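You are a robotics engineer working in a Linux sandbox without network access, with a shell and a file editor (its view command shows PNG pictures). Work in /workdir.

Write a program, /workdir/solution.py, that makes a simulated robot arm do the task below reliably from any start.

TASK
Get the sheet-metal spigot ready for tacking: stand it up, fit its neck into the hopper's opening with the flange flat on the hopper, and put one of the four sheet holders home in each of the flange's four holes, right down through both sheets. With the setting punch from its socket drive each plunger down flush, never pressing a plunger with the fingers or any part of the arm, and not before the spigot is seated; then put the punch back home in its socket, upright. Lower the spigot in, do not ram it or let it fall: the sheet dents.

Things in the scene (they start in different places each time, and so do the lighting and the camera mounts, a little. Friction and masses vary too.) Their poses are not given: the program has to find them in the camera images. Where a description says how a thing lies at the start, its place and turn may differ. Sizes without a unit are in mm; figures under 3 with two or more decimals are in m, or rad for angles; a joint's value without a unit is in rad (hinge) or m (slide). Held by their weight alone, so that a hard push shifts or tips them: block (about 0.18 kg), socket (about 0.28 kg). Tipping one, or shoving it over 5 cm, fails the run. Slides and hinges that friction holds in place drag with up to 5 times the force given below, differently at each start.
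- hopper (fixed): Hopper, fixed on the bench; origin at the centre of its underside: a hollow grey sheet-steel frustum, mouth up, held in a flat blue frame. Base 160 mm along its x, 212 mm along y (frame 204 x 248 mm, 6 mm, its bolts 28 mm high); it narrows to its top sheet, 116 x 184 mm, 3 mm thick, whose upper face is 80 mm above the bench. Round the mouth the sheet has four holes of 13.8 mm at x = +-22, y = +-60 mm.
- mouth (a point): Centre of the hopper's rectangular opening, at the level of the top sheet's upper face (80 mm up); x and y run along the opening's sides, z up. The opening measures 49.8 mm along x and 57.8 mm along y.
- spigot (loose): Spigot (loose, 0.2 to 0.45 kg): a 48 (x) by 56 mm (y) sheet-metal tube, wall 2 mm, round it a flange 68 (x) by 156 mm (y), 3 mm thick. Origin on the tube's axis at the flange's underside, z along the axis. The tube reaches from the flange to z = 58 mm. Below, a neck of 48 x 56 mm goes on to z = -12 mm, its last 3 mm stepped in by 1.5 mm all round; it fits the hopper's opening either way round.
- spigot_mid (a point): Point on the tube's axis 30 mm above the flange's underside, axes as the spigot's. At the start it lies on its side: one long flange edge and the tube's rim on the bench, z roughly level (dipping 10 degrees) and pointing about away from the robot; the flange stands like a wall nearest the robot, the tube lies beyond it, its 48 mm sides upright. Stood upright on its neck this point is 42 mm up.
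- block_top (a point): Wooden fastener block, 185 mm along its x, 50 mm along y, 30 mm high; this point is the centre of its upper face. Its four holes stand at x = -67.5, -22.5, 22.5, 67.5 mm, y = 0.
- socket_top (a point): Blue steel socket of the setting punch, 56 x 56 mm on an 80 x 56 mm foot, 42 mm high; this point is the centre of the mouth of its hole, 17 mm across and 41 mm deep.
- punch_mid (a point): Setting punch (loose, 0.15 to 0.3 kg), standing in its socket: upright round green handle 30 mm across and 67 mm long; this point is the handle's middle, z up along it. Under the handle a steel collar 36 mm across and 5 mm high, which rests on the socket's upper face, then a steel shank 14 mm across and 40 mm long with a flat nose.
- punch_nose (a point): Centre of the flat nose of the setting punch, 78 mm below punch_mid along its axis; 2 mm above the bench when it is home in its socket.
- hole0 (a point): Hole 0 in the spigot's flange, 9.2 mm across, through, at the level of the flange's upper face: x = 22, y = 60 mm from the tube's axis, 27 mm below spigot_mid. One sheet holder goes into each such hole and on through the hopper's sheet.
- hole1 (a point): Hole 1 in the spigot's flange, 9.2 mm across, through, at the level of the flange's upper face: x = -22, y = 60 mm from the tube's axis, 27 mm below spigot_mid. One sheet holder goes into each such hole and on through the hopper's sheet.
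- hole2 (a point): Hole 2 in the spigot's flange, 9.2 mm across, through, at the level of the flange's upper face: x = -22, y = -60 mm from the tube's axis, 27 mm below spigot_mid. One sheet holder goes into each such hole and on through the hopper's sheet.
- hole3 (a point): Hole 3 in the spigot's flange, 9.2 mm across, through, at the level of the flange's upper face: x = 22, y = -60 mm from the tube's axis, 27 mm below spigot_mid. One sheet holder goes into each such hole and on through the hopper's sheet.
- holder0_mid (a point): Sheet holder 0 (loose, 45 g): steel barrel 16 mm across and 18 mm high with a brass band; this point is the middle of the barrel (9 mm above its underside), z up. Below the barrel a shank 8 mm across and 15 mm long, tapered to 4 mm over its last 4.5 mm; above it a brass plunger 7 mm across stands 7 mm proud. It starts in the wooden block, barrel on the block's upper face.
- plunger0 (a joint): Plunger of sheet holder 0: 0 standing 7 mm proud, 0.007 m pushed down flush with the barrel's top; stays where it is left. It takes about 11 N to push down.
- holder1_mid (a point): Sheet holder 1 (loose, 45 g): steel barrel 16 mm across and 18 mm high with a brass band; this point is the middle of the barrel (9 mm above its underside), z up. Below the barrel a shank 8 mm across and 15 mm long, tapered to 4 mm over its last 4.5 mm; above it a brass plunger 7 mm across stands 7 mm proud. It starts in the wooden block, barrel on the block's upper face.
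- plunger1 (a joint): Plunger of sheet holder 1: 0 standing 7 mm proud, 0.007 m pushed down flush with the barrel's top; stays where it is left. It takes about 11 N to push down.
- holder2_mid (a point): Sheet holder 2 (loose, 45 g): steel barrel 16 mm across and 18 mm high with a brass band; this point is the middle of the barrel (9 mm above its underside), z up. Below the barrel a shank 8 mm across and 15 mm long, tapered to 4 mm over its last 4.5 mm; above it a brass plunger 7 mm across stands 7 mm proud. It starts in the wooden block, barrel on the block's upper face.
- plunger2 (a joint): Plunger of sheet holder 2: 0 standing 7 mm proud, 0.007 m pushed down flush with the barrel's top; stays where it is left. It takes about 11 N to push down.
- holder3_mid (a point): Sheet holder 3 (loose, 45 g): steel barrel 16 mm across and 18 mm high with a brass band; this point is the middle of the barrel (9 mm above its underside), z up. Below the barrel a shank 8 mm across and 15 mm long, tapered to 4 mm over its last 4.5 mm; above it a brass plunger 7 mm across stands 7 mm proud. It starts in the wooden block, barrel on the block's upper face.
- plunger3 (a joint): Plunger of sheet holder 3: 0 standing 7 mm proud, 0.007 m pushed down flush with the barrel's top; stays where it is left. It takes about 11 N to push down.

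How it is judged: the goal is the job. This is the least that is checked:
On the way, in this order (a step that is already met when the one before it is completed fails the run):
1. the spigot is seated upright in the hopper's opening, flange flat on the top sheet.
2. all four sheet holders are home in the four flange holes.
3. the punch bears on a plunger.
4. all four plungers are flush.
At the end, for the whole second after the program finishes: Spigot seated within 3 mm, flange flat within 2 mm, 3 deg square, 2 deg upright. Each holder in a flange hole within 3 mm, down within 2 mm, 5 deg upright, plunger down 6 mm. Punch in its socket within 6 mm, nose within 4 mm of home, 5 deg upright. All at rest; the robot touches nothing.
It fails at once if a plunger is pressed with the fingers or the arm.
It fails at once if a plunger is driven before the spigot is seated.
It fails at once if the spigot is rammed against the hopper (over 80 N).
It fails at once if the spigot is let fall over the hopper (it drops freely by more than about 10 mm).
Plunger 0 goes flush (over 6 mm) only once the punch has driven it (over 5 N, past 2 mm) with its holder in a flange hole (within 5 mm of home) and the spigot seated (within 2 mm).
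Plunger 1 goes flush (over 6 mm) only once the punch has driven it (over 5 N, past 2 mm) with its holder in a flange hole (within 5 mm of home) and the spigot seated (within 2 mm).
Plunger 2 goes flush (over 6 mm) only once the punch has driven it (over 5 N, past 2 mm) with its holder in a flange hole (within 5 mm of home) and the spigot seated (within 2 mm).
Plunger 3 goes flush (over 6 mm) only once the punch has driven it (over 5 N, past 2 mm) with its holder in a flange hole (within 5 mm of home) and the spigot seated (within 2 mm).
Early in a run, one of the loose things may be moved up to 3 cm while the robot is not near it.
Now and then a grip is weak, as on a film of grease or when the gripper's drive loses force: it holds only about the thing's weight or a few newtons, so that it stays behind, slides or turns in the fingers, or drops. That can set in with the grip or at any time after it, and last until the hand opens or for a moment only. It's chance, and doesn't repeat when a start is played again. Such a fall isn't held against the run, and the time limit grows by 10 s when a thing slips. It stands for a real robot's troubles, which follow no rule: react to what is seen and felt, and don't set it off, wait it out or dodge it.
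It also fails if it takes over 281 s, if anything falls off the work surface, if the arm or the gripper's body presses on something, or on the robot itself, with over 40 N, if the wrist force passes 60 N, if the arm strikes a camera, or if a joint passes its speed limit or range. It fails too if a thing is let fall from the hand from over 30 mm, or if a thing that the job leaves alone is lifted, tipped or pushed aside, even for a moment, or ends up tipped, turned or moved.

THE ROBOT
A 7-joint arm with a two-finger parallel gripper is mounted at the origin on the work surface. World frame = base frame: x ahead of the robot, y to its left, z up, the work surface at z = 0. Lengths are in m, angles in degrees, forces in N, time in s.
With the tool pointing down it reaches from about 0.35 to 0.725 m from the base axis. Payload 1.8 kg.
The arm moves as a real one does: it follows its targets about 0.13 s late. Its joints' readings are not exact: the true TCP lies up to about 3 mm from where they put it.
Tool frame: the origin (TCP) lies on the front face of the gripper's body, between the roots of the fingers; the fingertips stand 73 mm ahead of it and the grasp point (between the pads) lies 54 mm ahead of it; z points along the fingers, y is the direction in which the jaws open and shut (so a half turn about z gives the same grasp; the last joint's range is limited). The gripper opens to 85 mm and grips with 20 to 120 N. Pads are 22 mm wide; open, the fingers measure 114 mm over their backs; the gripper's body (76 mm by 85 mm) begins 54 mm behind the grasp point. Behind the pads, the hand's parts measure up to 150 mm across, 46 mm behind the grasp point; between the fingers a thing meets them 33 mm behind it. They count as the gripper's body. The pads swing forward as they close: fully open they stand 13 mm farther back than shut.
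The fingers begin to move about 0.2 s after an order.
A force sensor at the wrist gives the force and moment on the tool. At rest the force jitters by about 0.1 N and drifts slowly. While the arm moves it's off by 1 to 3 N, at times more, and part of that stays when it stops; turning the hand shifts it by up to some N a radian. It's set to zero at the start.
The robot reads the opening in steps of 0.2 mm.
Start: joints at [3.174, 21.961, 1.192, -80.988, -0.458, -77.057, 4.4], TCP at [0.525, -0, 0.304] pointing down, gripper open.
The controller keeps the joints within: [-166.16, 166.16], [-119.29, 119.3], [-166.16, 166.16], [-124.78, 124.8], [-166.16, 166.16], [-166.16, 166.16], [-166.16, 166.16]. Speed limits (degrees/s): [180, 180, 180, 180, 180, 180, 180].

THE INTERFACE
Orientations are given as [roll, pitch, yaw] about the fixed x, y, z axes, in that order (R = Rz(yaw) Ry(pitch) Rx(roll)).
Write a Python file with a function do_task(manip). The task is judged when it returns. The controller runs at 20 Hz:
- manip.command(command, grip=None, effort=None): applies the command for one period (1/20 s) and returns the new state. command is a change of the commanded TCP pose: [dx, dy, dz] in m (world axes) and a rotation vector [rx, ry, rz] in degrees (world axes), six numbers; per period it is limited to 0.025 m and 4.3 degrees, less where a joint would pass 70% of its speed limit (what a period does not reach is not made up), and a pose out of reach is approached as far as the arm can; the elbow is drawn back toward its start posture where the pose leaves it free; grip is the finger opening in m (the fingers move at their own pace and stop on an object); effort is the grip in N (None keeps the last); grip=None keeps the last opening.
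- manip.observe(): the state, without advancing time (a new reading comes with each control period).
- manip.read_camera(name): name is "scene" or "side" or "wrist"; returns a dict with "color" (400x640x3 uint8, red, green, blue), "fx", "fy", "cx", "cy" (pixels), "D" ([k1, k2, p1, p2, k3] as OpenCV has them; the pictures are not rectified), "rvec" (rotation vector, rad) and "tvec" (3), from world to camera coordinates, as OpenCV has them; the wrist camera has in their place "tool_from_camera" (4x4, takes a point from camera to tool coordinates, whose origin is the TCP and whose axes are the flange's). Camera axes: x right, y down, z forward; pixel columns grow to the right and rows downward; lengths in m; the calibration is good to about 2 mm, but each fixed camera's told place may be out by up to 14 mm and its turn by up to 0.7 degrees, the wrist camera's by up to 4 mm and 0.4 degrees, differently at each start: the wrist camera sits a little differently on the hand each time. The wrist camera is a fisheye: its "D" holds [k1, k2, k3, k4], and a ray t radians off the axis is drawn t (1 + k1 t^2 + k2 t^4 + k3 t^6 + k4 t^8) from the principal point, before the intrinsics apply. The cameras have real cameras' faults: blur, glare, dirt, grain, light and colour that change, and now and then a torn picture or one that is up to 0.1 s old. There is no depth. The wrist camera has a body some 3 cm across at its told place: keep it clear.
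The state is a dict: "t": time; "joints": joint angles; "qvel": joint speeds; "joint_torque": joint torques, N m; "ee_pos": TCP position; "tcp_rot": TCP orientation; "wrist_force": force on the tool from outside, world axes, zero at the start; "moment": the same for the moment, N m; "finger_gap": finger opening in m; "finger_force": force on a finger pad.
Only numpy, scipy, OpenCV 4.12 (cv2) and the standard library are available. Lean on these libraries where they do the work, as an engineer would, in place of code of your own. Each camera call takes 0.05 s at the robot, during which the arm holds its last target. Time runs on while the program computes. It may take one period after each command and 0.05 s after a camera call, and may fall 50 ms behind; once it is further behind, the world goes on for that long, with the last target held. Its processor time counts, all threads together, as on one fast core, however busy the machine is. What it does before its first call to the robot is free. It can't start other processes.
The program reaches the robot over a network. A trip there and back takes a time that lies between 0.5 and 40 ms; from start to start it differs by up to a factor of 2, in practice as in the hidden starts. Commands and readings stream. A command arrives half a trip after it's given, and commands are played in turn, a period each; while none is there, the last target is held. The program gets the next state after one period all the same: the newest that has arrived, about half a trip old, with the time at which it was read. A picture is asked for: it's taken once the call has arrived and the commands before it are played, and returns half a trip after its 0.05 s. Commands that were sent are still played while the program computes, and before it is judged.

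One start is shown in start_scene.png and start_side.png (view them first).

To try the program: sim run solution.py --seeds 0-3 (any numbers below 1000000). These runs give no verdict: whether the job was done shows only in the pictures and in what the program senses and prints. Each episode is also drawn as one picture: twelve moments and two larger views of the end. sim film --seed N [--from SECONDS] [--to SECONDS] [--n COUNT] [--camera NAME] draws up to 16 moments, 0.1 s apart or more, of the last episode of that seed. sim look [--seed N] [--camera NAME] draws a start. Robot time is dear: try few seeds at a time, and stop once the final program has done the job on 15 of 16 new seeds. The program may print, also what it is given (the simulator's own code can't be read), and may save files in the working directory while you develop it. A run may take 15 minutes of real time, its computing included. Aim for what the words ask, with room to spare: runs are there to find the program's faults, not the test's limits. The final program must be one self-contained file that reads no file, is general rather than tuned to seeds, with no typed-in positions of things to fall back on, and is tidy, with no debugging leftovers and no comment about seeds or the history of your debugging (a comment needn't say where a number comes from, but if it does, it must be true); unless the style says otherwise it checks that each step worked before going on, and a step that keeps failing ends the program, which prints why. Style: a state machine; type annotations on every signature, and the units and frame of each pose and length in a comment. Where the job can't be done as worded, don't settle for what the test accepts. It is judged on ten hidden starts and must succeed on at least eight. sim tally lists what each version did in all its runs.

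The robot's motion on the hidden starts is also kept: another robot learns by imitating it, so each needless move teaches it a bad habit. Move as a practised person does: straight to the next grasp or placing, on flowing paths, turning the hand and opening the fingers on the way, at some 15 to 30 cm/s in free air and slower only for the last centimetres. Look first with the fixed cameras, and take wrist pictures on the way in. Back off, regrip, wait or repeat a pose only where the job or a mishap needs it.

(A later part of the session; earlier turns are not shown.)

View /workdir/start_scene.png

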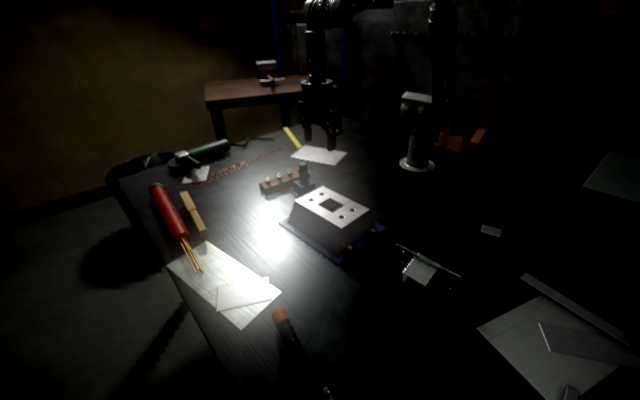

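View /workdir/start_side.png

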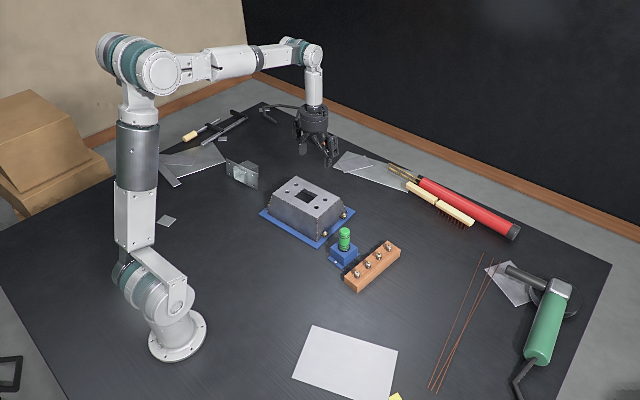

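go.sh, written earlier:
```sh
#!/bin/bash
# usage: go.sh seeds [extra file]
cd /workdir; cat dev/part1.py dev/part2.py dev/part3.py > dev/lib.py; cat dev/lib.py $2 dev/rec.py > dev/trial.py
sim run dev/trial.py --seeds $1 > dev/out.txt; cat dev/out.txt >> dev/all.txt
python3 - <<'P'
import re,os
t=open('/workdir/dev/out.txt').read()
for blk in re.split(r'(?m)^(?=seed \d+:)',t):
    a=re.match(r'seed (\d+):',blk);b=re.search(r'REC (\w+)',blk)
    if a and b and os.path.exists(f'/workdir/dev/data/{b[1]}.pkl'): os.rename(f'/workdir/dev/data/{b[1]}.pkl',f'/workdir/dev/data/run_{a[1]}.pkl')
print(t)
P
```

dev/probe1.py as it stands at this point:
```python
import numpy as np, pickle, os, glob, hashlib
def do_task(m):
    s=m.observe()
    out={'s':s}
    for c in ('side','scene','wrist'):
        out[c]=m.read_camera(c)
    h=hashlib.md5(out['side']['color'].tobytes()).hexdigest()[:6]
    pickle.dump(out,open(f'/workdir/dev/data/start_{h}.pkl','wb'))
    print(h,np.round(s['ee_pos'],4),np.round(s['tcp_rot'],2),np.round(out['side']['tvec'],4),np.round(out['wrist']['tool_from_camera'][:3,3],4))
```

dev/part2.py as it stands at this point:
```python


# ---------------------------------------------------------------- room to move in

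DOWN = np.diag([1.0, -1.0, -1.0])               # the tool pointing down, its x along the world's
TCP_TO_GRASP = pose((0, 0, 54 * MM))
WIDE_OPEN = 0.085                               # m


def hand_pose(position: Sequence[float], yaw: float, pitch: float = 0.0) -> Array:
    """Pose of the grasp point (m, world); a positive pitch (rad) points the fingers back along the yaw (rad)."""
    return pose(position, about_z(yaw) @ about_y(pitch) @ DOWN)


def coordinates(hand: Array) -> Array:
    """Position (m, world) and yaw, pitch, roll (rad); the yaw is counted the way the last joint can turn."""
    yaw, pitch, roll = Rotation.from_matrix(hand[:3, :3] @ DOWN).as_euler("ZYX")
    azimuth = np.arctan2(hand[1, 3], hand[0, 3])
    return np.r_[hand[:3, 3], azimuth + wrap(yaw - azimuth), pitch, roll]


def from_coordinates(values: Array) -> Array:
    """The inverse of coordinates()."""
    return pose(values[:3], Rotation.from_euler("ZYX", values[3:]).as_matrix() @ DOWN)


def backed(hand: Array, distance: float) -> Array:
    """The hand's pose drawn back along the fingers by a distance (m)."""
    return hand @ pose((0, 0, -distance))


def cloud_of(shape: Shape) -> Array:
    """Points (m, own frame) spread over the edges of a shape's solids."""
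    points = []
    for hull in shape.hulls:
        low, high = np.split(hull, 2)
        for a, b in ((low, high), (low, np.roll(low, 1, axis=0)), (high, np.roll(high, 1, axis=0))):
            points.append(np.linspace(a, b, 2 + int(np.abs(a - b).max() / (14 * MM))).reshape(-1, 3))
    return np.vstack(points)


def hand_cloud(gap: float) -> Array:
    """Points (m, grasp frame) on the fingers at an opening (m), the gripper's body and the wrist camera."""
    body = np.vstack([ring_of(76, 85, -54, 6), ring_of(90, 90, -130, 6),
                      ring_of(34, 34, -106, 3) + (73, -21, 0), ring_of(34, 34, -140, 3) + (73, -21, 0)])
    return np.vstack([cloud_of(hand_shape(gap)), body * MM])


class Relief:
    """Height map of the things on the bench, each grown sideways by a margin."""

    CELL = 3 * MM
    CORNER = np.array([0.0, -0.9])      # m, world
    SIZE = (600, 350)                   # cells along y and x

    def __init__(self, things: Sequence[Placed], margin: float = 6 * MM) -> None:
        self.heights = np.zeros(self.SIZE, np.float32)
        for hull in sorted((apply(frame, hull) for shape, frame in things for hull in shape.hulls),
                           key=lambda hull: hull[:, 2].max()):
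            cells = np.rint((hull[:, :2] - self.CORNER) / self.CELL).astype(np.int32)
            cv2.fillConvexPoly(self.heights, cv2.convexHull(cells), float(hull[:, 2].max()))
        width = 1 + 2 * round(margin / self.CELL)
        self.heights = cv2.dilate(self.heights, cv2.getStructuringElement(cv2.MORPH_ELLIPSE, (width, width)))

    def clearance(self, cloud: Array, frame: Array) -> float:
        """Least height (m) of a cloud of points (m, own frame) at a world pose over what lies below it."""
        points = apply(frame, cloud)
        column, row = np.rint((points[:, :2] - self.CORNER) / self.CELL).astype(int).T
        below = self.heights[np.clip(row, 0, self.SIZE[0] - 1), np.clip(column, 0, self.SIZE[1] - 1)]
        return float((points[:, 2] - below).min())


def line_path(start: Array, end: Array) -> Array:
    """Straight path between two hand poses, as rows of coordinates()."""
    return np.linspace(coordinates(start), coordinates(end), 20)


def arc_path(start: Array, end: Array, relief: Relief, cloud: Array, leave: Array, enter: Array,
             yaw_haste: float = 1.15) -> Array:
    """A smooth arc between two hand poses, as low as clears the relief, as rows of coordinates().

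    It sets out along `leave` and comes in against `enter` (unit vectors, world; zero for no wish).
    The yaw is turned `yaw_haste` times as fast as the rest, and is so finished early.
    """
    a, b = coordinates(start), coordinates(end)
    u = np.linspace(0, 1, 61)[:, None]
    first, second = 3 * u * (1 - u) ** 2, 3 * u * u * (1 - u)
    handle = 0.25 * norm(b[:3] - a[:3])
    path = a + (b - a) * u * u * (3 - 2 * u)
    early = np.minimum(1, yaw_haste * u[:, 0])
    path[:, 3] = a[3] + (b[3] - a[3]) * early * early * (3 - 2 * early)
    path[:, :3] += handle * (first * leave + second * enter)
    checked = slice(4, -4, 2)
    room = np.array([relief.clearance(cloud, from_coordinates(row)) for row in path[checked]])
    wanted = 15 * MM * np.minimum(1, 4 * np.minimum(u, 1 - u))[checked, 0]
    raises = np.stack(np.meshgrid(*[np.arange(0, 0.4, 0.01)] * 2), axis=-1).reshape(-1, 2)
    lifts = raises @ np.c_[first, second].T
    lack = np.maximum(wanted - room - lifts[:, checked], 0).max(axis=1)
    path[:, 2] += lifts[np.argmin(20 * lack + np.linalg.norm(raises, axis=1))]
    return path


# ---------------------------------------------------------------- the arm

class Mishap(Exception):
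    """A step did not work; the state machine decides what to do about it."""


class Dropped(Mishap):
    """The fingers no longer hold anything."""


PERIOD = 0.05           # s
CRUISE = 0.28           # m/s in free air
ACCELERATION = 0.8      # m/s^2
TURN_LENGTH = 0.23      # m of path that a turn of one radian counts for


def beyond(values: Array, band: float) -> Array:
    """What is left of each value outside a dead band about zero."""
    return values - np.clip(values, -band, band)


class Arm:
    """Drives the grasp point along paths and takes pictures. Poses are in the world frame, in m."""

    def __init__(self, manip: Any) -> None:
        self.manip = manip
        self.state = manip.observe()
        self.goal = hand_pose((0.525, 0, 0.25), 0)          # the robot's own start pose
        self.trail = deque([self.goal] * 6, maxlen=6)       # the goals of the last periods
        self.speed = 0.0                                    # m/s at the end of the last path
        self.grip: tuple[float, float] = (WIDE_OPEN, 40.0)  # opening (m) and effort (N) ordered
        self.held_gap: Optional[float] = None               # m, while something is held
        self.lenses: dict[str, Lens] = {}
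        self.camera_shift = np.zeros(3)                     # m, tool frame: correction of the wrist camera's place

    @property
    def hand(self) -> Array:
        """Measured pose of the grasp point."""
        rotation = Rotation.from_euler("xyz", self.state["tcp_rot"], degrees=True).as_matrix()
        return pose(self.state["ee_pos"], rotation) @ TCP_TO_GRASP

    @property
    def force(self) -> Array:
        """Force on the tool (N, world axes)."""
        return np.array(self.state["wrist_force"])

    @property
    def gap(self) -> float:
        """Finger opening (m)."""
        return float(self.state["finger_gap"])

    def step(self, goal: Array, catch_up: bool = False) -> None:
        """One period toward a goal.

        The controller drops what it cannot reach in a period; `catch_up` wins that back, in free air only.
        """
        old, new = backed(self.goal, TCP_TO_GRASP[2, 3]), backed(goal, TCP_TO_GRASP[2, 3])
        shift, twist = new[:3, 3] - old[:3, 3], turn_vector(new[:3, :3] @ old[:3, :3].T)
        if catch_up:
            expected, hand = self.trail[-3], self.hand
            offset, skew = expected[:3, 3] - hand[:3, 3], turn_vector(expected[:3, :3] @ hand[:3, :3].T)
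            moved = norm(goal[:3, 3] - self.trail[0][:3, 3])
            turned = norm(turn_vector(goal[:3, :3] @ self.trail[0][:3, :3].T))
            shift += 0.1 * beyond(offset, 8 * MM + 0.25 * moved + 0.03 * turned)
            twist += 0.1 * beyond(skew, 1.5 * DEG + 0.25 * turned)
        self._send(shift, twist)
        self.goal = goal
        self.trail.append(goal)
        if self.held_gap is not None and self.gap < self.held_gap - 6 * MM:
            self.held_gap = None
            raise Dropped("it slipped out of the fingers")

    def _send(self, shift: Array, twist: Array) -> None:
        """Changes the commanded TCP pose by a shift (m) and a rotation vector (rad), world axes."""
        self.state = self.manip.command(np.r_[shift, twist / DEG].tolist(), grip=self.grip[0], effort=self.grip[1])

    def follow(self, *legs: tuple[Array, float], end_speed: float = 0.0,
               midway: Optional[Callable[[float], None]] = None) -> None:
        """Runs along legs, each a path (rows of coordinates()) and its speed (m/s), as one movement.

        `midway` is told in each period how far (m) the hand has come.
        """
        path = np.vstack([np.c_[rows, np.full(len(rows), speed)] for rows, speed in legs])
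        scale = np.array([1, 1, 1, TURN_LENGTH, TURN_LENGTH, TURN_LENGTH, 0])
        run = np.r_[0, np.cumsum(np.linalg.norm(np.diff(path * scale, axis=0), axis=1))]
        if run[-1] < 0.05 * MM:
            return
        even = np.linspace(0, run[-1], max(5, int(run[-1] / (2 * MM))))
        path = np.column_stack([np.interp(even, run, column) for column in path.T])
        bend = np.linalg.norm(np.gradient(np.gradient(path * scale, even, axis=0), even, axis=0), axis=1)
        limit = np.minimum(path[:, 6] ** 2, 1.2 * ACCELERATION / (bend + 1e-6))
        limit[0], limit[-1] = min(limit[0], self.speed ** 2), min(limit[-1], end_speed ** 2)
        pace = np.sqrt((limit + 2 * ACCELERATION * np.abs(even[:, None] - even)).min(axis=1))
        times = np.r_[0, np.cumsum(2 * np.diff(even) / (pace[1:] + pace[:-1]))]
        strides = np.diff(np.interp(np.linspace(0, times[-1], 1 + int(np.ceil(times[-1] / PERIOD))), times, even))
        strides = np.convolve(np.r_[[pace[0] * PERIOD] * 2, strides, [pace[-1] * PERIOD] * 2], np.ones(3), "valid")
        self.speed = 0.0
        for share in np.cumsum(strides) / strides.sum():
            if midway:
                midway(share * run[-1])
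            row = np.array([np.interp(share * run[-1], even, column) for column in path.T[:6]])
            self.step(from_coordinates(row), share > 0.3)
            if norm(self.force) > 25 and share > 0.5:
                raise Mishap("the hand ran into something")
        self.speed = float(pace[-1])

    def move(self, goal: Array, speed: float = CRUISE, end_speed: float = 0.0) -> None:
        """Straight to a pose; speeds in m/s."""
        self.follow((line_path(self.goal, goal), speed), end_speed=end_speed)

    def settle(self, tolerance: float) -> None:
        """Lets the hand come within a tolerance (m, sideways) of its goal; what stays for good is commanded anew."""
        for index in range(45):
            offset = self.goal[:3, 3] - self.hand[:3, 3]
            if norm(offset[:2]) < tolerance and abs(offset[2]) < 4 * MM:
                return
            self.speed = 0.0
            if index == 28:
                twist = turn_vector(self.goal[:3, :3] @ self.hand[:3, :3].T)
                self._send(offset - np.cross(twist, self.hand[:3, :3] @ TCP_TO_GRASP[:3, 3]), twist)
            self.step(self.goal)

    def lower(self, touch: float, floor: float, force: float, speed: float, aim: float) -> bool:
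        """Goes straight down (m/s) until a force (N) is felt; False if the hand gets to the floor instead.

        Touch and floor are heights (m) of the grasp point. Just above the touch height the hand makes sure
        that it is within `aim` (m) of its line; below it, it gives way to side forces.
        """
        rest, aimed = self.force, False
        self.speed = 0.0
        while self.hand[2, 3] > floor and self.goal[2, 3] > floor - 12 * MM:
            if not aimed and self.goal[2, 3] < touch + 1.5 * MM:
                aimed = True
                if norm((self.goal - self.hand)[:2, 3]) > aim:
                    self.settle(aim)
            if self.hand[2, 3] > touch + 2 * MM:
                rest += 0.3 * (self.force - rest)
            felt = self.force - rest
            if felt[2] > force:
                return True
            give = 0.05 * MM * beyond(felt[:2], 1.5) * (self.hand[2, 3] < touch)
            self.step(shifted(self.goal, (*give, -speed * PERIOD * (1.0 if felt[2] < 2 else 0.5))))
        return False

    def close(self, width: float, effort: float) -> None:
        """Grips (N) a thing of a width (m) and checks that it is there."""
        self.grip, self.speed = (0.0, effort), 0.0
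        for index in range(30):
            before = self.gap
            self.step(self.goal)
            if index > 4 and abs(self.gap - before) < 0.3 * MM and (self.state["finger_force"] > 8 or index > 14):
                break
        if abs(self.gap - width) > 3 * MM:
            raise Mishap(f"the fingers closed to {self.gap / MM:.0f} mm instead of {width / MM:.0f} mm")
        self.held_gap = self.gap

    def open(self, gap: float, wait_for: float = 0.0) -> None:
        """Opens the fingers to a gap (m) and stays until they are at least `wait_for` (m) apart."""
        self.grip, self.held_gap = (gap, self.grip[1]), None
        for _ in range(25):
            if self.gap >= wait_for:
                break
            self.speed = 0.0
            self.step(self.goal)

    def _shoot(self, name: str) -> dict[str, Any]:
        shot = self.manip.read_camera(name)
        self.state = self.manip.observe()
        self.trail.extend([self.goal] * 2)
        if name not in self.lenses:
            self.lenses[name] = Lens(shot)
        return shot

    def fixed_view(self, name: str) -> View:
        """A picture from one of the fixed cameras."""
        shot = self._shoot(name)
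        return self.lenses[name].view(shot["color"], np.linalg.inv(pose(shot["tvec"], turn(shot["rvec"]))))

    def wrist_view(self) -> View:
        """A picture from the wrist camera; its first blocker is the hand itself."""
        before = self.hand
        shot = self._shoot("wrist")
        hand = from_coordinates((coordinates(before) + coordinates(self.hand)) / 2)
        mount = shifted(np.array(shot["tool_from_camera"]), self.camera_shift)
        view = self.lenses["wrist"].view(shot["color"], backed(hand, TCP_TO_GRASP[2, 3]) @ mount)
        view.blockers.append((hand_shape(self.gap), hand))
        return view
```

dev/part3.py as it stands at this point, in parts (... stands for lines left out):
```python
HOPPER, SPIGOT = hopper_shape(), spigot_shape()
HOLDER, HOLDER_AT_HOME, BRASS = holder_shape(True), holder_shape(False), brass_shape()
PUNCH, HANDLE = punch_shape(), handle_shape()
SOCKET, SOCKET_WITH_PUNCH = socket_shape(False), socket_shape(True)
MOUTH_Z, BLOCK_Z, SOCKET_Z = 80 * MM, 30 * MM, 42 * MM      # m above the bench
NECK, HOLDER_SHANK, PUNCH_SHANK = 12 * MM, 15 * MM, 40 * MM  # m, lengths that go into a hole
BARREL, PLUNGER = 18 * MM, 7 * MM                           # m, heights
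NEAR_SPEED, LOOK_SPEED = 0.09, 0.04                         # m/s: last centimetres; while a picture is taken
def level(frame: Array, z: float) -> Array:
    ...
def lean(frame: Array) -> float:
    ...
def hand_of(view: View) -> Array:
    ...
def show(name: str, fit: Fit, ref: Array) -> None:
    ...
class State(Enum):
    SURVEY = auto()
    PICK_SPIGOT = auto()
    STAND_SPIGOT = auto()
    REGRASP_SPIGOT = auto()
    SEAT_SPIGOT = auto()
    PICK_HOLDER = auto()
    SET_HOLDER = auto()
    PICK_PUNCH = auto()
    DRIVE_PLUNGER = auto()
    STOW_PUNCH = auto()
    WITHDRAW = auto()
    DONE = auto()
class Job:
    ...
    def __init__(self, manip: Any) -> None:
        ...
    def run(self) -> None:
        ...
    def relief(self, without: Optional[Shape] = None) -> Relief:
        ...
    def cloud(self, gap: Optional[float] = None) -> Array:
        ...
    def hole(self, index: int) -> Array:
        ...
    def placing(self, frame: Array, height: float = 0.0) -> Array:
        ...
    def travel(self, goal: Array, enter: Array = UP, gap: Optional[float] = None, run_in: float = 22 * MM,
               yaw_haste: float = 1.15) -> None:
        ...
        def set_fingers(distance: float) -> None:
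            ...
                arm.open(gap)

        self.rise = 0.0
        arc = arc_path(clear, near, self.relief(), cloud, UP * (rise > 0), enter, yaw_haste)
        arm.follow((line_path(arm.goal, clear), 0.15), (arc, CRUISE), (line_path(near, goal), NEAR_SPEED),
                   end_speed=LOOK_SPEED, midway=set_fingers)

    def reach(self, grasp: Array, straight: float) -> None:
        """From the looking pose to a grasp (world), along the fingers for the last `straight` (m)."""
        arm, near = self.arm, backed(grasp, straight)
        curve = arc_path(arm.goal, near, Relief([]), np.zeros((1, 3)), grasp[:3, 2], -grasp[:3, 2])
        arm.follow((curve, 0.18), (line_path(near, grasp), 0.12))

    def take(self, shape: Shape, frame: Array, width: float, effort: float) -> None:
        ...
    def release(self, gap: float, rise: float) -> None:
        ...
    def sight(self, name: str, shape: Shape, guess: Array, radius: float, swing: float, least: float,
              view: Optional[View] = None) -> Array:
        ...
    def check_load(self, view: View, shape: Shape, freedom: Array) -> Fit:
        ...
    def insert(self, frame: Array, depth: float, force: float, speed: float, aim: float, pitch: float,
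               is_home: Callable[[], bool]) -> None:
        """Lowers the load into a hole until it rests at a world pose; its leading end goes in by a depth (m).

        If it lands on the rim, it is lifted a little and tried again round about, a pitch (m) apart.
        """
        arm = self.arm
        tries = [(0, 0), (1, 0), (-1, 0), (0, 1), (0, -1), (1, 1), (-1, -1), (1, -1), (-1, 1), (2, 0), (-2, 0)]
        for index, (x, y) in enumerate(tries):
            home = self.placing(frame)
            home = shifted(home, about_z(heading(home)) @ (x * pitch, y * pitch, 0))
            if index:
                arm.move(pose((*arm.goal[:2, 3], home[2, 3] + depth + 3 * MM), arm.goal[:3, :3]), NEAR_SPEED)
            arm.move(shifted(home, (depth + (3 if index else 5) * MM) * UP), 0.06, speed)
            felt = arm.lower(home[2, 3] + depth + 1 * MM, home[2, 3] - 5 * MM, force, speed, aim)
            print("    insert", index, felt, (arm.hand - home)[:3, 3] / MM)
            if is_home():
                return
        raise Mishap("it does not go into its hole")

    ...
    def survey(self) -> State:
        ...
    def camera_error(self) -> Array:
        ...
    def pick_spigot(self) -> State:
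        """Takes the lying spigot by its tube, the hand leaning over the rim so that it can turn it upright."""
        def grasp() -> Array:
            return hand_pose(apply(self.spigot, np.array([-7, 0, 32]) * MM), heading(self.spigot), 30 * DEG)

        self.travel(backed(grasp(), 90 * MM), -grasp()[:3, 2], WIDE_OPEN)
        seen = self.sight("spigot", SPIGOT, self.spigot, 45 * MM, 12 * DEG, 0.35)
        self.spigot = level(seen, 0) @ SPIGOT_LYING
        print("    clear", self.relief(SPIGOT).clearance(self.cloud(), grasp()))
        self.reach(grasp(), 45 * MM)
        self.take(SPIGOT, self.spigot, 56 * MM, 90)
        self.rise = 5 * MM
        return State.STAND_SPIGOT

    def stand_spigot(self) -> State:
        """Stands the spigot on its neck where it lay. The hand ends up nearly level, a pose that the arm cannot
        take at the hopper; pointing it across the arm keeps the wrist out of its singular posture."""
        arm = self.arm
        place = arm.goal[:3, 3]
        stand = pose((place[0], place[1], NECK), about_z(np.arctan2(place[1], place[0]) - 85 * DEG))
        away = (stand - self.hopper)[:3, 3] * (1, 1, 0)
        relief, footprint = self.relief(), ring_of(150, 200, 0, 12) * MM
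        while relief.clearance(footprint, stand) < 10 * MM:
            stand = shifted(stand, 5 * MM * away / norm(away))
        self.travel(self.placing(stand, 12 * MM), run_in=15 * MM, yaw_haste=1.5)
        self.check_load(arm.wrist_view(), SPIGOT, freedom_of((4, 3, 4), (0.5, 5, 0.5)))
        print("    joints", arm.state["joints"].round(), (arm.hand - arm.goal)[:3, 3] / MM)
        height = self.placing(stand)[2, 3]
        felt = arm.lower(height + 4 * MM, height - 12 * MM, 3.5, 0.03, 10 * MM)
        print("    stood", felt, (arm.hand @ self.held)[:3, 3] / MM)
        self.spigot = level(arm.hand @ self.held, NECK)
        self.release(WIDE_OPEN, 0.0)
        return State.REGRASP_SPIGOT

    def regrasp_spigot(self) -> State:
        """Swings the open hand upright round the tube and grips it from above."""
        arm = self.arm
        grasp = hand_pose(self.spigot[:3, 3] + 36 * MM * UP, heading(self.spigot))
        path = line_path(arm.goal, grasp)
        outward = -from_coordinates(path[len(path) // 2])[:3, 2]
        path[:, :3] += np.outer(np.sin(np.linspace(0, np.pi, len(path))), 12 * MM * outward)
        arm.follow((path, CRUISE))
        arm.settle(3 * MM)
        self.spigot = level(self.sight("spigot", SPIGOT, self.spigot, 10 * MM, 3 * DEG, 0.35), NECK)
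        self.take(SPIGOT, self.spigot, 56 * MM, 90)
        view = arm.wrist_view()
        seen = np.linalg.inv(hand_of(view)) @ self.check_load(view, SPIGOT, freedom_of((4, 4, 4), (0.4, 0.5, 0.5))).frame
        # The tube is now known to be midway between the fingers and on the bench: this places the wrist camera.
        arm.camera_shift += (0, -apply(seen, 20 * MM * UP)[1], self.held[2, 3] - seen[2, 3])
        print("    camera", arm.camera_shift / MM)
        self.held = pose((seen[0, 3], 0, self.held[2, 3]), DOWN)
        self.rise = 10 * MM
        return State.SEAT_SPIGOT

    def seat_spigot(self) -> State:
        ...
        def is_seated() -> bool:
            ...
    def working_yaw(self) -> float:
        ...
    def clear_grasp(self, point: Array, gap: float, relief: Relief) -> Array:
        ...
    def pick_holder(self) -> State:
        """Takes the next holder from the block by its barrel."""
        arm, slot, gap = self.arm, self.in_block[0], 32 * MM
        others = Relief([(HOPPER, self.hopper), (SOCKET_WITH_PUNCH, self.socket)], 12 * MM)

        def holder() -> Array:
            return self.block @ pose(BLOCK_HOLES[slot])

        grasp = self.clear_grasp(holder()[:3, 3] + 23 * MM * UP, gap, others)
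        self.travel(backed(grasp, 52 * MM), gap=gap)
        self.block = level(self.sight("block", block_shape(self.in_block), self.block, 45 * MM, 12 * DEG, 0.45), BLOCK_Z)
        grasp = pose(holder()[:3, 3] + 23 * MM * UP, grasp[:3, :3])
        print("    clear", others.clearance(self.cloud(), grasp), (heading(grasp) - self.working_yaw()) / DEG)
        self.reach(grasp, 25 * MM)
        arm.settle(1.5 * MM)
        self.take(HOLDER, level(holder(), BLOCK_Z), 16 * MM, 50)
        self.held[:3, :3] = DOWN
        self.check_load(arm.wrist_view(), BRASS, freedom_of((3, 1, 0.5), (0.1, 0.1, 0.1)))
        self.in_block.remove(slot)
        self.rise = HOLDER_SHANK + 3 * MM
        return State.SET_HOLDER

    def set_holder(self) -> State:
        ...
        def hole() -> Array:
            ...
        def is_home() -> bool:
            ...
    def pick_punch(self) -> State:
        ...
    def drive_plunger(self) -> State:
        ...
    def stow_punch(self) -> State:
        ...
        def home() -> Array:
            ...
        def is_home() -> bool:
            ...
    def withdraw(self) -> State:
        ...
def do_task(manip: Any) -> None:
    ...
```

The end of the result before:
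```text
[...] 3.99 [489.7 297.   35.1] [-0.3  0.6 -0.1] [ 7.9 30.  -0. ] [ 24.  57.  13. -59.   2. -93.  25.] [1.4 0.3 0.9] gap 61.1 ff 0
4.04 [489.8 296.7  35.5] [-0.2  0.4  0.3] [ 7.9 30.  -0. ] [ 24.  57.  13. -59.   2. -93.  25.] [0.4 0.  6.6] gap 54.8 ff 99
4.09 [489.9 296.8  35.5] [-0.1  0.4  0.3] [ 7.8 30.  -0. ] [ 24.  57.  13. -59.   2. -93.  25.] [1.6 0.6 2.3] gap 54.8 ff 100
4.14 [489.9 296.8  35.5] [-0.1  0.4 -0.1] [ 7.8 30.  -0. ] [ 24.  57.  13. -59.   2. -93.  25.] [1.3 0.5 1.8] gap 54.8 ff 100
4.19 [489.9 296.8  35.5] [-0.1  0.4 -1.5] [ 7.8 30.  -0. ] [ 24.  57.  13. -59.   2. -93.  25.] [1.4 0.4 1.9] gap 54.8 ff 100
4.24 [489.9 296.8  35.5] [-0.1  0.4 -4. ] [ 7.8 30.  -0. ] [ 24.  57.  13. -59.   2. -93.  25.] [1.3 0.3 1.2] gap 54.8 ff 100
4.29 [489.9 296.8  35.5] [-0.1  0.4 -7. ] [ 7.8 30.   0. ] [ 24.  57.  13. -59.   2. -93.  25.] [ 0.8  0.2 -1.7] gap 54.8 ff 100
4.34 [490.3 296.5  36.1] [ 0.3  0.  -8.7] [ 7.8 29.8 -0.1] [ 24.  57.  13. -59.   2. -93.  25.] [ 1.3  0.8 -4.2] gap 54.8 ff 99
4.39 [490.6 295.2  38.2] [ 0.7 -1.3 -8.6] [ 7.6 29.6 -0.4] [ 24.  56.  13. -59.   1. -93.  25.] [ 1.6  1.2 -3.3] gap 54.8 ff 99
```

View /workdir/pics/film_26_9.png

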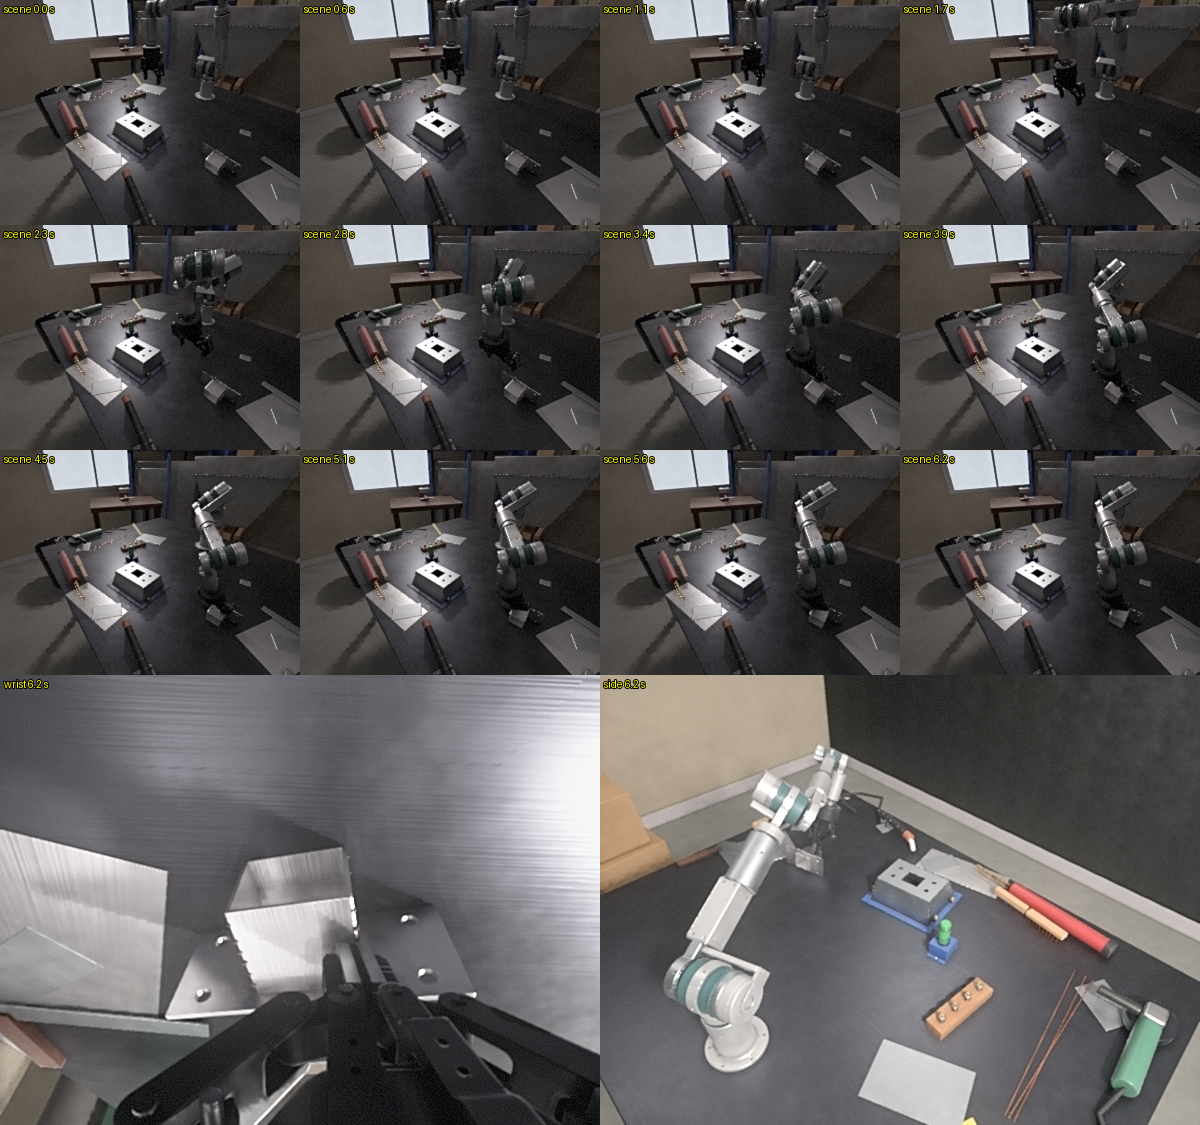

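```bash
cd /workdir; cat > dev/ed.py <<'E'
class Ed:
    def __init__(s,p): s.p='/workdir/dev/'+p; s.s=open(s.p).read()
    def rep(s,a,b):
        assert a in s.s,a
        s.s=s.s.replace(a,b)
    def between(s,a,b,new):
        i=s.s.index(a);j=s.s.index(b,i) if b else len(s.s); s.s=s.s[:i]+new+s.s[j:]
    def __enter__(s): return s
    def __exit__(s,t,*a):
        if t is None: open(s.p,'w').write(s.s)
E
cd dev; python3 - <<'E'
from ed import Ed
with Ed('part2.py') as e:
    e.rep('''def cloud_of(''','''def wrist_offset(hand: Array) -> Array:
    """From the shoulder to the wrist's centre (m, world axes) at a hand pose."""
    return backed(hand, WRIST_TO_GRASP)[:3, 3] - SHOULDER


def stretch(hand: Array) -> float:
    """Distance (m) from the shoulder to the wrist's centre at a hand pose."""
    return norm(wrist_offset(hand))


def cloud_of(''')
    e.rep('''WIDE_OPEN = 0.085 ''','''SHOULDER = np.array([0, 0, 0.2136])             # m, world
WRIST_TO_GRASP = 0.2904                         # m
FOLDED, STRETCHED = 0.40, 0.787                 # m from shoulder to wrist, between which the elbow moves freely
WIDE_OPEN = 0.085 ''')
    e.rep('''    path[:, 2] += lifts[np.argmin(20 * lack + np.linalg.norm(raises, axis=1))]
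''','''    path[:, 2] += lifts[np.argmin(20 * lack + np.linalg.norm(raises, axis=1))]
    # Where the arc would straighten the elbow it is drawn in toward the base.
    wrists = np.array([wrist_offset(from_coordinates(row)) for row in path])
    longest = max(STRETCHED, stretch(start), stretch(end))
    radii = np.hypot(wrists[:, 0], wrists[:, 1])
    excess = np.maximum(radii - np.sqrt(np.maximum(longest ** 2 - wrists[:, 2] ** 2, 0)), 0)
    path[:, :2] -= wrists[:, :2] * (excess / radii)[:, None]
''')
    e.rep('''        self.speed = 0.0
        for share in''','''        self.speed, rest = 0.0, self.force
        for share in''')
    e.rep('''            if norm(self.force) > 25 and share > 0.5:
''','''            if share < 0.4:
                rest = self.force
            if norm(self.force) > norm(rest) + 12:
''')
    e.rep('''            if index > 4 and abs''','''            if norm(self.force) > 25:
                raise Mishap("a finger is caught on something")
            if index > 4 and abs''')
    e.rep("if abs(self.gap - width) > 3 * MM:","if not -5 * MM < self.gap - width < 2.5 * MM:")
with Ed('part3.py') as e:
    e.between('''        def grasp() -> Array:
            return hand_pose(apply(self.spigot''','''        self.take(SPIGOT''','''        def grasp(back: float = 0.0) -> Array:
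            point = apply(self.spigot, np.array([-7, 0, 36]) * MM) + back * enter
            hands = [hand_pose(point, heading(self.spigot), pitch * DEG) for pitch in range(30, -1, -2)]
            return next((hand for hand in hands if stretch(hand) < STRETCHED), hands[-1])

        enter = about_z(heading(self.spigot)) @ about_y(10 * DEG) @ UP
        self.travel(grasp(85 * MM), enter, WIDE_OPEN)
        seen = self.sight("spigot", SPIGOT, self.spigot, 45 * MM, 12 * DEG, 0.35)
        self.spigot = level(seen, 0) @ SPIGOT_LYING
        print("    clear", self.relief(SPIGOT).clearance(self.cloud(), grasp()), coordinates(grasp())[4] / DEG, stretch(grasp()))
        self.reach(grasp(), 35 * MM, enter)
''')
    e.between("    def reach(","    def take(",'''    def reach(self, grasp: Array, straight: float, enter: Array = UP) -> None:
        """From the looking pose to a grasp (world), coming in against `enter` for the last `straight` (m)."""
        arm, near = self.arm, shifted(grasp, straight * enter)
        if norm(arm.goal[:3, 3] - arm.hand[:3, 3]) > 12 * MM:
            arm.settle(3 * MM)
        curve = arc_path(arm.goal, near, Relief([]), np.zeros((1, 3)), -enter, enter)
        arm.follow((curve, 0.18), (line_path(near, grasp), 0.12))

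''')
    e.rep('''        self.travel(self.placing(stand, 12 * MM), run_in=15 * MM, yaw_haste=1.5)
''','''        shortfall = max(0.0, -coordinates(self.placing(stand))[4] - 77 * DEG)     # it rocks the rest of the way itself
        stand = shifted(stand, 22 * MM * np.sin(shortfall) * UP) @ pose(rotation=about_y(shortfall))
        self.travel(self.placing(stand, 12 * MM), run_in=15 * MM, yaw_haste=1.5)
''')
    e.rep("about_z(heading(home)) @ (x","about_z(coordinates(home)[3]) @ (x")
    e.rep("(heading(grasp) - self.working_yaw())","(coordinates(grasp)[3] - self.working_yaw())")
E
cd ..; dev/go.sh 8-9
```

```text
seed 8: ran (60.18 s, 1.36 s of it while the program computed)
  peaks (forces smoothed over 0.04 s; joint_speed as a share of its limit): {'wrist_N': 21.84, 'joint_speed': 0.5}
  printed:
    0.0 SURVEY
        hopper [551.7   1.4  80. ] [-0.   0.   9.9] m0.95 n226 p0.77
        block [ 458.4 -374.4   30. ] [  0.   -0.  -17.2] m0.55 n339 p1.00
        socket [ 488.  -244.4   42. ] [-0.   0.  -3.9] m0.65 n182 p1.44
        spigot [438.6 266.3  34. ] [ -6.5 100.2   5.4] m0.79 n216 p0.00
        hopper [ 6.1 19.4 -0.9] [-0.   0.1  0. ] m0.95 n203 p0.96
    0.6 PICK_SPIGOT
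        spigot [13.4  6.2 -2.2] [-0.2  0.2  0.3] m0.62 n287 p0.00
        clear 0.023072845401907495 30.000000000000018 0.7160773735695597
    4.1 STAND_SPIGOT
        load [ 0.3 -0.6  0.4] [-0.1  0.  -0.1] m0.64 n133 p0.00
        joints [ 79.  71. -35. -80. -32. -70. 131.] [-1.67 -0.09  3.48]
        stood True [495.03 296.67   9.61]
    7.7 REGRASP_SPIGOT
        spigot [ 2.4  0.2 -1.3] [0.3 0.3 0.4] m0.66 n226 p0.00
        load [-0.1 -0.1 -1.3] [ 0.2  0.4 -0.1] m0.72 n213 p0.00
        camera [ 0.   -0.04 -1.33]
    10.1 SEAT_SPIGOT
        load [-0.1 -0.1  0.5] [-0.4  0.4  0. ] m0.63 n210 p0.00
        hopper [ 0.  -1.   0.7] [-0.   0.2  0.1] m0.85 n78 p0.54
        hopper [0.  1.1 0.8] [-0.1  0.2 -0.1] m0.88 n66 p0.40
        insert 0 True [0.48 0.15 0.07]
        load [-0.4 -0.1 -0.1] [-0.2  0.2  0.1] m0.62 n210 p0.00
        block [ 0.2  0.1 -0. ] [ 0. -0.  0.] m0.53 n339 p0.83
        socket [-0.  0.  0.] [-0.   0.  -0.8] m0.64 n182 p1.36
    14.9 PICK_HOLDER
        block [-0.6 -3.  -0.8] [ 0.2  0.1 -0. ] m0.59 n320 p1.00
        clear 0.034637225397147156 -1.2722218725854067e-14
        load [ 0.5  0.3 -0.1] [-0.  0.  0.] m0.47 n38 p1.00
    19.5 SET_HOLDER
        load [ 0.6  0.2 -0.1] [ 0.  0. -0.] m0.40 n38 p1.00
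        spigot [ 0.6  1.4 -2. ] [ 0.   0.  -0.1] m0.82 n75 p0.00
        insert 0 True [ 0.01 -0.26 -0.34]
        load [ 0.6  0.2 -0.1] [ 0.  0. -0.] m0.43 n38 p1.00
        home [-0.1  0.1 -2.6] [-0. -0.  0.] m0.45 n68 p1.00
    23.4 PICK_HOLDER
        block [-1.1  0.5 -0.3] [ 0.1  0.  -0.1] m0.61 n266 p0.92
        clear 0.034637225397147156 1.2722218725854067e-14
        load [ 0.5  0.1 -0. ] [-0.  0. -0.] m0.50 n36 p1.00
    27.0 SET_HOLDER
        load [ 0.7  0.  -0.1] [ 0.  0. -0.] m0.43 n36 p1.00
        spigot [ 0.8 -0.3  0.3] [-0.  -0.  -0.9] m0.59 n73 p0.00
        insert 0 True [ 0.05 -0.08 -0.1 ]
        load [ 0.6  0.  -0.1] [ 0.  0. -0.] m0.52 n36 p1.00
        home [-0.2 -0.1 -2.2] [-0. -0.  0.] m0.47 n68 p1.00
    30.9 PICK_HOLDER
        block [-2.4  1.8  0.4] [ 0.1 -0.  -0.3] m0.62 n203 p0.92
        clear 0.034637225397147156 0.0
        load [ 0.6  0.1 -0. ] [-0.  0. -0.] m0.47 n36 p1.00
    34.5 SET_HOLDER
        load [ 2.1 -2.8 -0.2] [ 0.  0. -0.] m0.49 n35 p1.00
        spigot [-1.2 -0.2 -8. ] [0.1 0.1 1. ] m0.54 n165 p0.00
        insert 0 True [ 0.07 -0.07  6.28]
        load [ 1.8 -2.7 -0.1] [-0.  0. -0.] m0.54 n35 p1.00
        insert 1 True [0.94 1.49 6.31]
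        load [ 1.6 -2.7 -0. ] [-0.  0.  0.] m0.45 n35 p1.00
        insert 2 True [1.34 0.   6.26]
        load [ 1.5 -2.7 -0. ] [-0.  0. -0.] m0.52 n35 p0.54
        insert 3 True [0.06 0.8  6.38]
        load [ 1.5 -2.7  0. ] [-0.  0. -0.] m0.55 n35 p0.60
        insert 4 True [ 0.27 -0.07  6.3 ]
        load [ 1.9 -2.7 -0.1] [-0.  0. -0.] m0.48 n35 p1.00
        insert 5 True [-0.18  2.16  6.47]
        load [ 1.6 -2.8 -0.1] [-0.  0.  0.] m0.49 n35 p1.00
        insert 6 True [ 0.   -0.57  6.31]
        load [ 2.  -2.8 -0.1] [-0.  0. -0.] m0.50 n35 p1.00
        insert 7 True [0.95 1.43 6.29]
        load [ 1.8 -2.6 -0.1] [-0.  0.  0.] m0.47 n35 p1.00
        insert 8 True [ 0.38 -0.48  6.37]
        load [ 1.5 -2.8 -0. ] [-0.  0. -0.] m0.58 n35 p0.67
        insert 9 True [-0.45  2.26  6.62]
        load [ 1.7 -2.8 -0.1] [-0.  0.  0.] m0.52 n35 p0.91
        insert 10 True [ 0.68 -1.96  6.38]
        load [ 1.7 -2.8 -0.1] [-0.  0. -0.] m0.51 n35 p0.79
    Traceback (most recent call last):
      File "/workdir/dev/trial.py", line 1346, in do_task
        try: _do(_Proxy(m))
             ~~~^^^^^^^^^^^
      File "/workdir/dev/trial.py", line 1317, in do_task
        Job(manip).run()
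        ~~~~~~~~~~~~~~^^
      File "/workdir/dev/trial.py", line 974, in run
        state = getattr(self, state.name.lower())()
      File "/workdir/dev/trial.py", line 1242, in set_holder
        self.insert(hole(), HOLDER_SHANK, 6, 0.03, 1.2 * MM, 2.5 * MM, is_home)
        ~~~~~~~~~~~^^^^^^^^^^^^^^^^^^^^^^^^^^^^^^^^^^^^^^^^^^^^^^^^^^^^^^^^^^^^
      File "/workdir/dev/trial.py", line 1073, in insert
        raise Mishap("it does not go into its hole")
    program.Mishap: it does not go into its hole
    
    REC r8f7ebd
seed 9: ran (72.49 s, 1.57 s of it while the program computed)
  peaks (forces smoothed over 0.04 s; joint_speed as a share of its limit): {'wrist_N': 27.69, 'joint_speed': 0.47}
  printed:
    0.0 SURVEY
        hopper [626.5  57.2  79.9] [-0.   0.   9.9] m0.89 n226 p0.81
        block [ 412.8 -299.6   30. ] [ 0.   0.  -3.7] m0.55 n337 p1.00
        socket [ 527.3 -149.1   42. ] [  0.    0.  -79.3] m0.64 n184 p1.52
        spigot [478.4 406.8  34. ] [ -1.1 100.3   0.9] m0.73 n210 p0.00
        hopper [ 19.3 -11.   -0.1] [ 0.  -0.  -0.2] m0.97 n124 p0.62
    0.6 PICK_SPIGOT
        spigot [14.8  6.8 -6.3] [-0.  -0.  -0.3] m0.65 n287 p0.00
        clear 0.023837402528911207 23.999999999999996 0.7852874962200093
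    4.5 STAND_SPIGOT
        load [-1.5 -2.7  0.8] [-0.4 -0.3  0.2] m0.61 n125 p0.00
        joints [ 73.  80. -31. -55. -39. -82. 126.] [-2.11 -2.2   0.73]
        stood True [548.28 402.     9.86]
    7.8 REGRASP_SPIGOT
        spigot [ 1.5 -1.2 -1.5] [-0.   0.   0.6] m0.70 n229 p0.00
        load [-2.1 -2.5 -1.4] [-0.1  0.1 -0.7] m0.75 n217 p0.00
        camera [ 0.   -3.07 -1.43]
    10.3 SEAT_SPIGOT
        load [ 0.1 -0.1  0.1] [-0.2 -0.3 -0.1] m0.60 n213 p0.00
        hopper [ 0.2  1.1 -0.1] [-0.  -0.1  0. ] m0.86 n81 p0.45
        hopper [-0.6  1.7  0.4] [-0.  -0.1 -0. ] m0.88 n64 p0.41
        insert 0 True [ 0.8  -1.55 11.71]
        load [-0.2 -0.1 -0.2] [ 0.   0.  -0.3] m0.64 n212 p0.00
        insert 1 True [0.78 0.55 9.03]
        load [-0.1 -0.1 -0.1] [-0.  -0.  -0.3] m0.66 n213 p0.00
        insert 2 True [ 0.55 -0.05  0.02]
        load [-0.4 -0.1 -0.1] [-0.1  0.3 -0.2] m0.64 n213 p0.00
        block [-0.3  2.6 -0. ] [0.  0.  0.1] m0.55 n336 p1.00
        socket [-0.4  2.7 -0. ] [ 0.   0.  -0.8] m0.63 n184 p1.52
    18.8 PICK_HOLDER
        block [-5.3 -3.4 -0.1] [-0.   0.1 -0.3] m0.59 n319 p0.99
        clear 0.034637225397147156 1.2722218725854067e-14
        load [ 0.4  0.8 -0. ] [-0.  0. -0.] m0.46 n33 p1.00
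    23.5 SET_HOLDER
        load [ 0.2  0.6 -0. ] [-0.  0. -0.] m0.48 n36 p1.00
        spigot [ 0.4  0.2 -2.8] [ 0.  -0.  -0.2] m0.78 n77 p0.00
        insert 0 True [ 0.07 -0.14 -0.44]
        load [ 0.3  0.6 -0. ] [-0.  0. -0.] m0.44 n35 p1.00
        home [-0.3  0.  -1.7] [-0. -0.  0.] m0.47 n67 p1.00
    27.7 PICK_HOLDER
        block [-0.9  0.3  0. ] [-0.   0.  -0.2] m0.61 n266 p0.89
        clear 0.034637225397147156 0.0
        load [ 0.2  0.5 -0. ] [ 0.  0. -0.] m0.45 n35 p1.00
    31.4 SET_HOLDER
        load [ 0.1  0.3 -0. ] [0. 0. 0.] m0.52 n36 p1.00
        spigot [ 0.3  0.  -2. ] [ 0.   0.  -0.5] m0.64 n79 p0.00
        insert 0 True [ 0.07 -0.14 -0.45]
        load [ 0.1  0.2 -0. ] [ 0. -0.  0.] m0.52 n36 p1.00
        home [-0.  -0.1 -1.3] [-0. -0.  0.] m0.55 n67 p1.00
    35.7 PICK_HOLDER
        block [-1.4  0.8  0.4] [ 0.   0.1 -0.3] m0.61 n206 p0.94
        clear 0.034637225397147156 0.0
        load [ 0.4  0.6 -0. ] [-0.  0. -0.] m0.41 n33 p1.00
    39.4 SET_HOLDER
        load [ 0.4  0.4 -0. ] [-0.  0. -0.] m0.42 n33 p1.00
        spigot [-0.1 -0.5 -1.3] [0.  0.4 0.6] m0.69 n151 p0.00
        insert 0 True [ 0.07 -0.11 -0.27]
        load [ 0.3  0.5 -0. ] [-0.  0. -0.] m0.38 n33 p1.00
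        home [ 0.  -0.  -1.2] [-0. -0.  0.] m0.50 n67 p1.00
    43.8 PICK_HOLDER
        block [-1.5  1.3  0.1] [0.1 0.3 0.4] m0.63 n170 p0.87
        clear 0.034637225397147156 0.0
        load [ 0.4  0.1 -0. ] [-0.  0. -0.] m0.37 n36 p1.00
    47.8 SET_HOLDER
        load [ 0.7 -0.  -0. ] [-0.  0. -0.] m0.46 n33 p1.00
        spigot [-0.1 -0.3 -1.3] [0.1 0.1 0. ] m0.58 n199 p0.00
        insert 0 True [ 0.06 -0.12 -0.26]
        load [ 0.6 -0.2 -0.1] [-0.  0. -0.] m0.46 n34 p1.00
        home [ 0.2 -0.2 -2.1] [-0. -0.  0.] m0.48 n67 p1.00
    52.3 PICK_PUNCH
        socket [-2.2 -0.9 -0.2] [0.1 0.3 0.2] m0.55 n167 p1.52
        load [-0.1  0.6  0.3] [-0.1  0.  -0. ] m0.56 n58 p0.92
    55.8 DRIVE_PLUNGER
        load [-0.   1.8 -1.3] [1.5 0.4 0. ] m0.55 n60 p1.00
        pressed 14.5:0 13.2:0 12.1:0 10.9:-0 9.8:0 8.7:-0 7.6:-0 6.7:4 6.6:5 6.6:7 6.5:10 6.3:12 5.6:12 4.9:12 4.2:12 3.4:12 2.7:12 1.9:12 0.9:13 -0.1:12 -0.5:15 -0.5:19 -0.6:22 -0.7:25 [-4.39  1.5  24.73]
    58.9 DRIVE_PLUNGER
        load [-0.1  1.6 -1.2] [ 1.4  0.4 -0. ] m0.56 n60 p1.00
        pressed 13.5:-0 12.8:0 12.0:-0 11.3:0 10.6:0 9.9:-0 9.2:0 8.6:0 7.9:0 6.8:2 6.8:6 6.6:10 6.5:12 6.0:13 5.2:13 4.2:13 3.2:13 2.2:13 1.2:13 0.2:13 -0.3:15 -0.4:18 -0.5:21 -0.6:24 -0.6:26 [-4.48  1.72 26.46]
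    61.3 DRIVE_PLUNGER
        load [ 0.   1.6 -1.3] [1.4 0.4 0. ] m0.52 n60 p1.00
        pressed 14.1:0 12.9:-0 11.9:0 10.7:-0 9.6:-0 8.5:-0 7.5:-0 6.9:3 6.8:5 6.7:8 6.6:11 6.5:12 5.9:12 5.0:13 4.0:13 3.1:12 2.1:13 1.1:13 0.1:13 -0.3:15 -0.4:19 -0.5:22 -0.5:25 [-5.13  0.53 25.11]
    63.9 DRIVE_PLUNGER
        load [-0.2  1.8 -1.8] [ 1.4  0.4 -0. ] m0.52 n60 p1.00
        pressed 15.0:-0 13.7:-0 12.4:-0 11.1:0 9.9:0 8.8:-0 7.7:0 6.7:4 6.7:5 6.6:7 6.5:10 6.3:12 5.7:12 5.0:12 4.3:12 3.6:12 2.7:12 1.7:13 0.7:12 -0.3:12 -0.5:17 -0.5:20 -0.6:23 -0.7:26 [-5.14  2.03 26.06]
    66.2 STOW_PUNCH
        load [-0.2  1.7 -1.6] [1.3 0.4 0. ] m0.50 n60 p1.00
        socket [-2.9  2.  -1.9] [ 0.  -0.  -0.3] m0.65 n89 p0.52
        insert 0 True [ 0.41 -0.26  0.  ]
    70.5 WITHDRAW
    REC r3c378c
seed 8 drawn, picture: /workdir/pics/film_28_8.png
seed 9 drawn, picture: /workdir/pics/film_28_9.png
2 run
```

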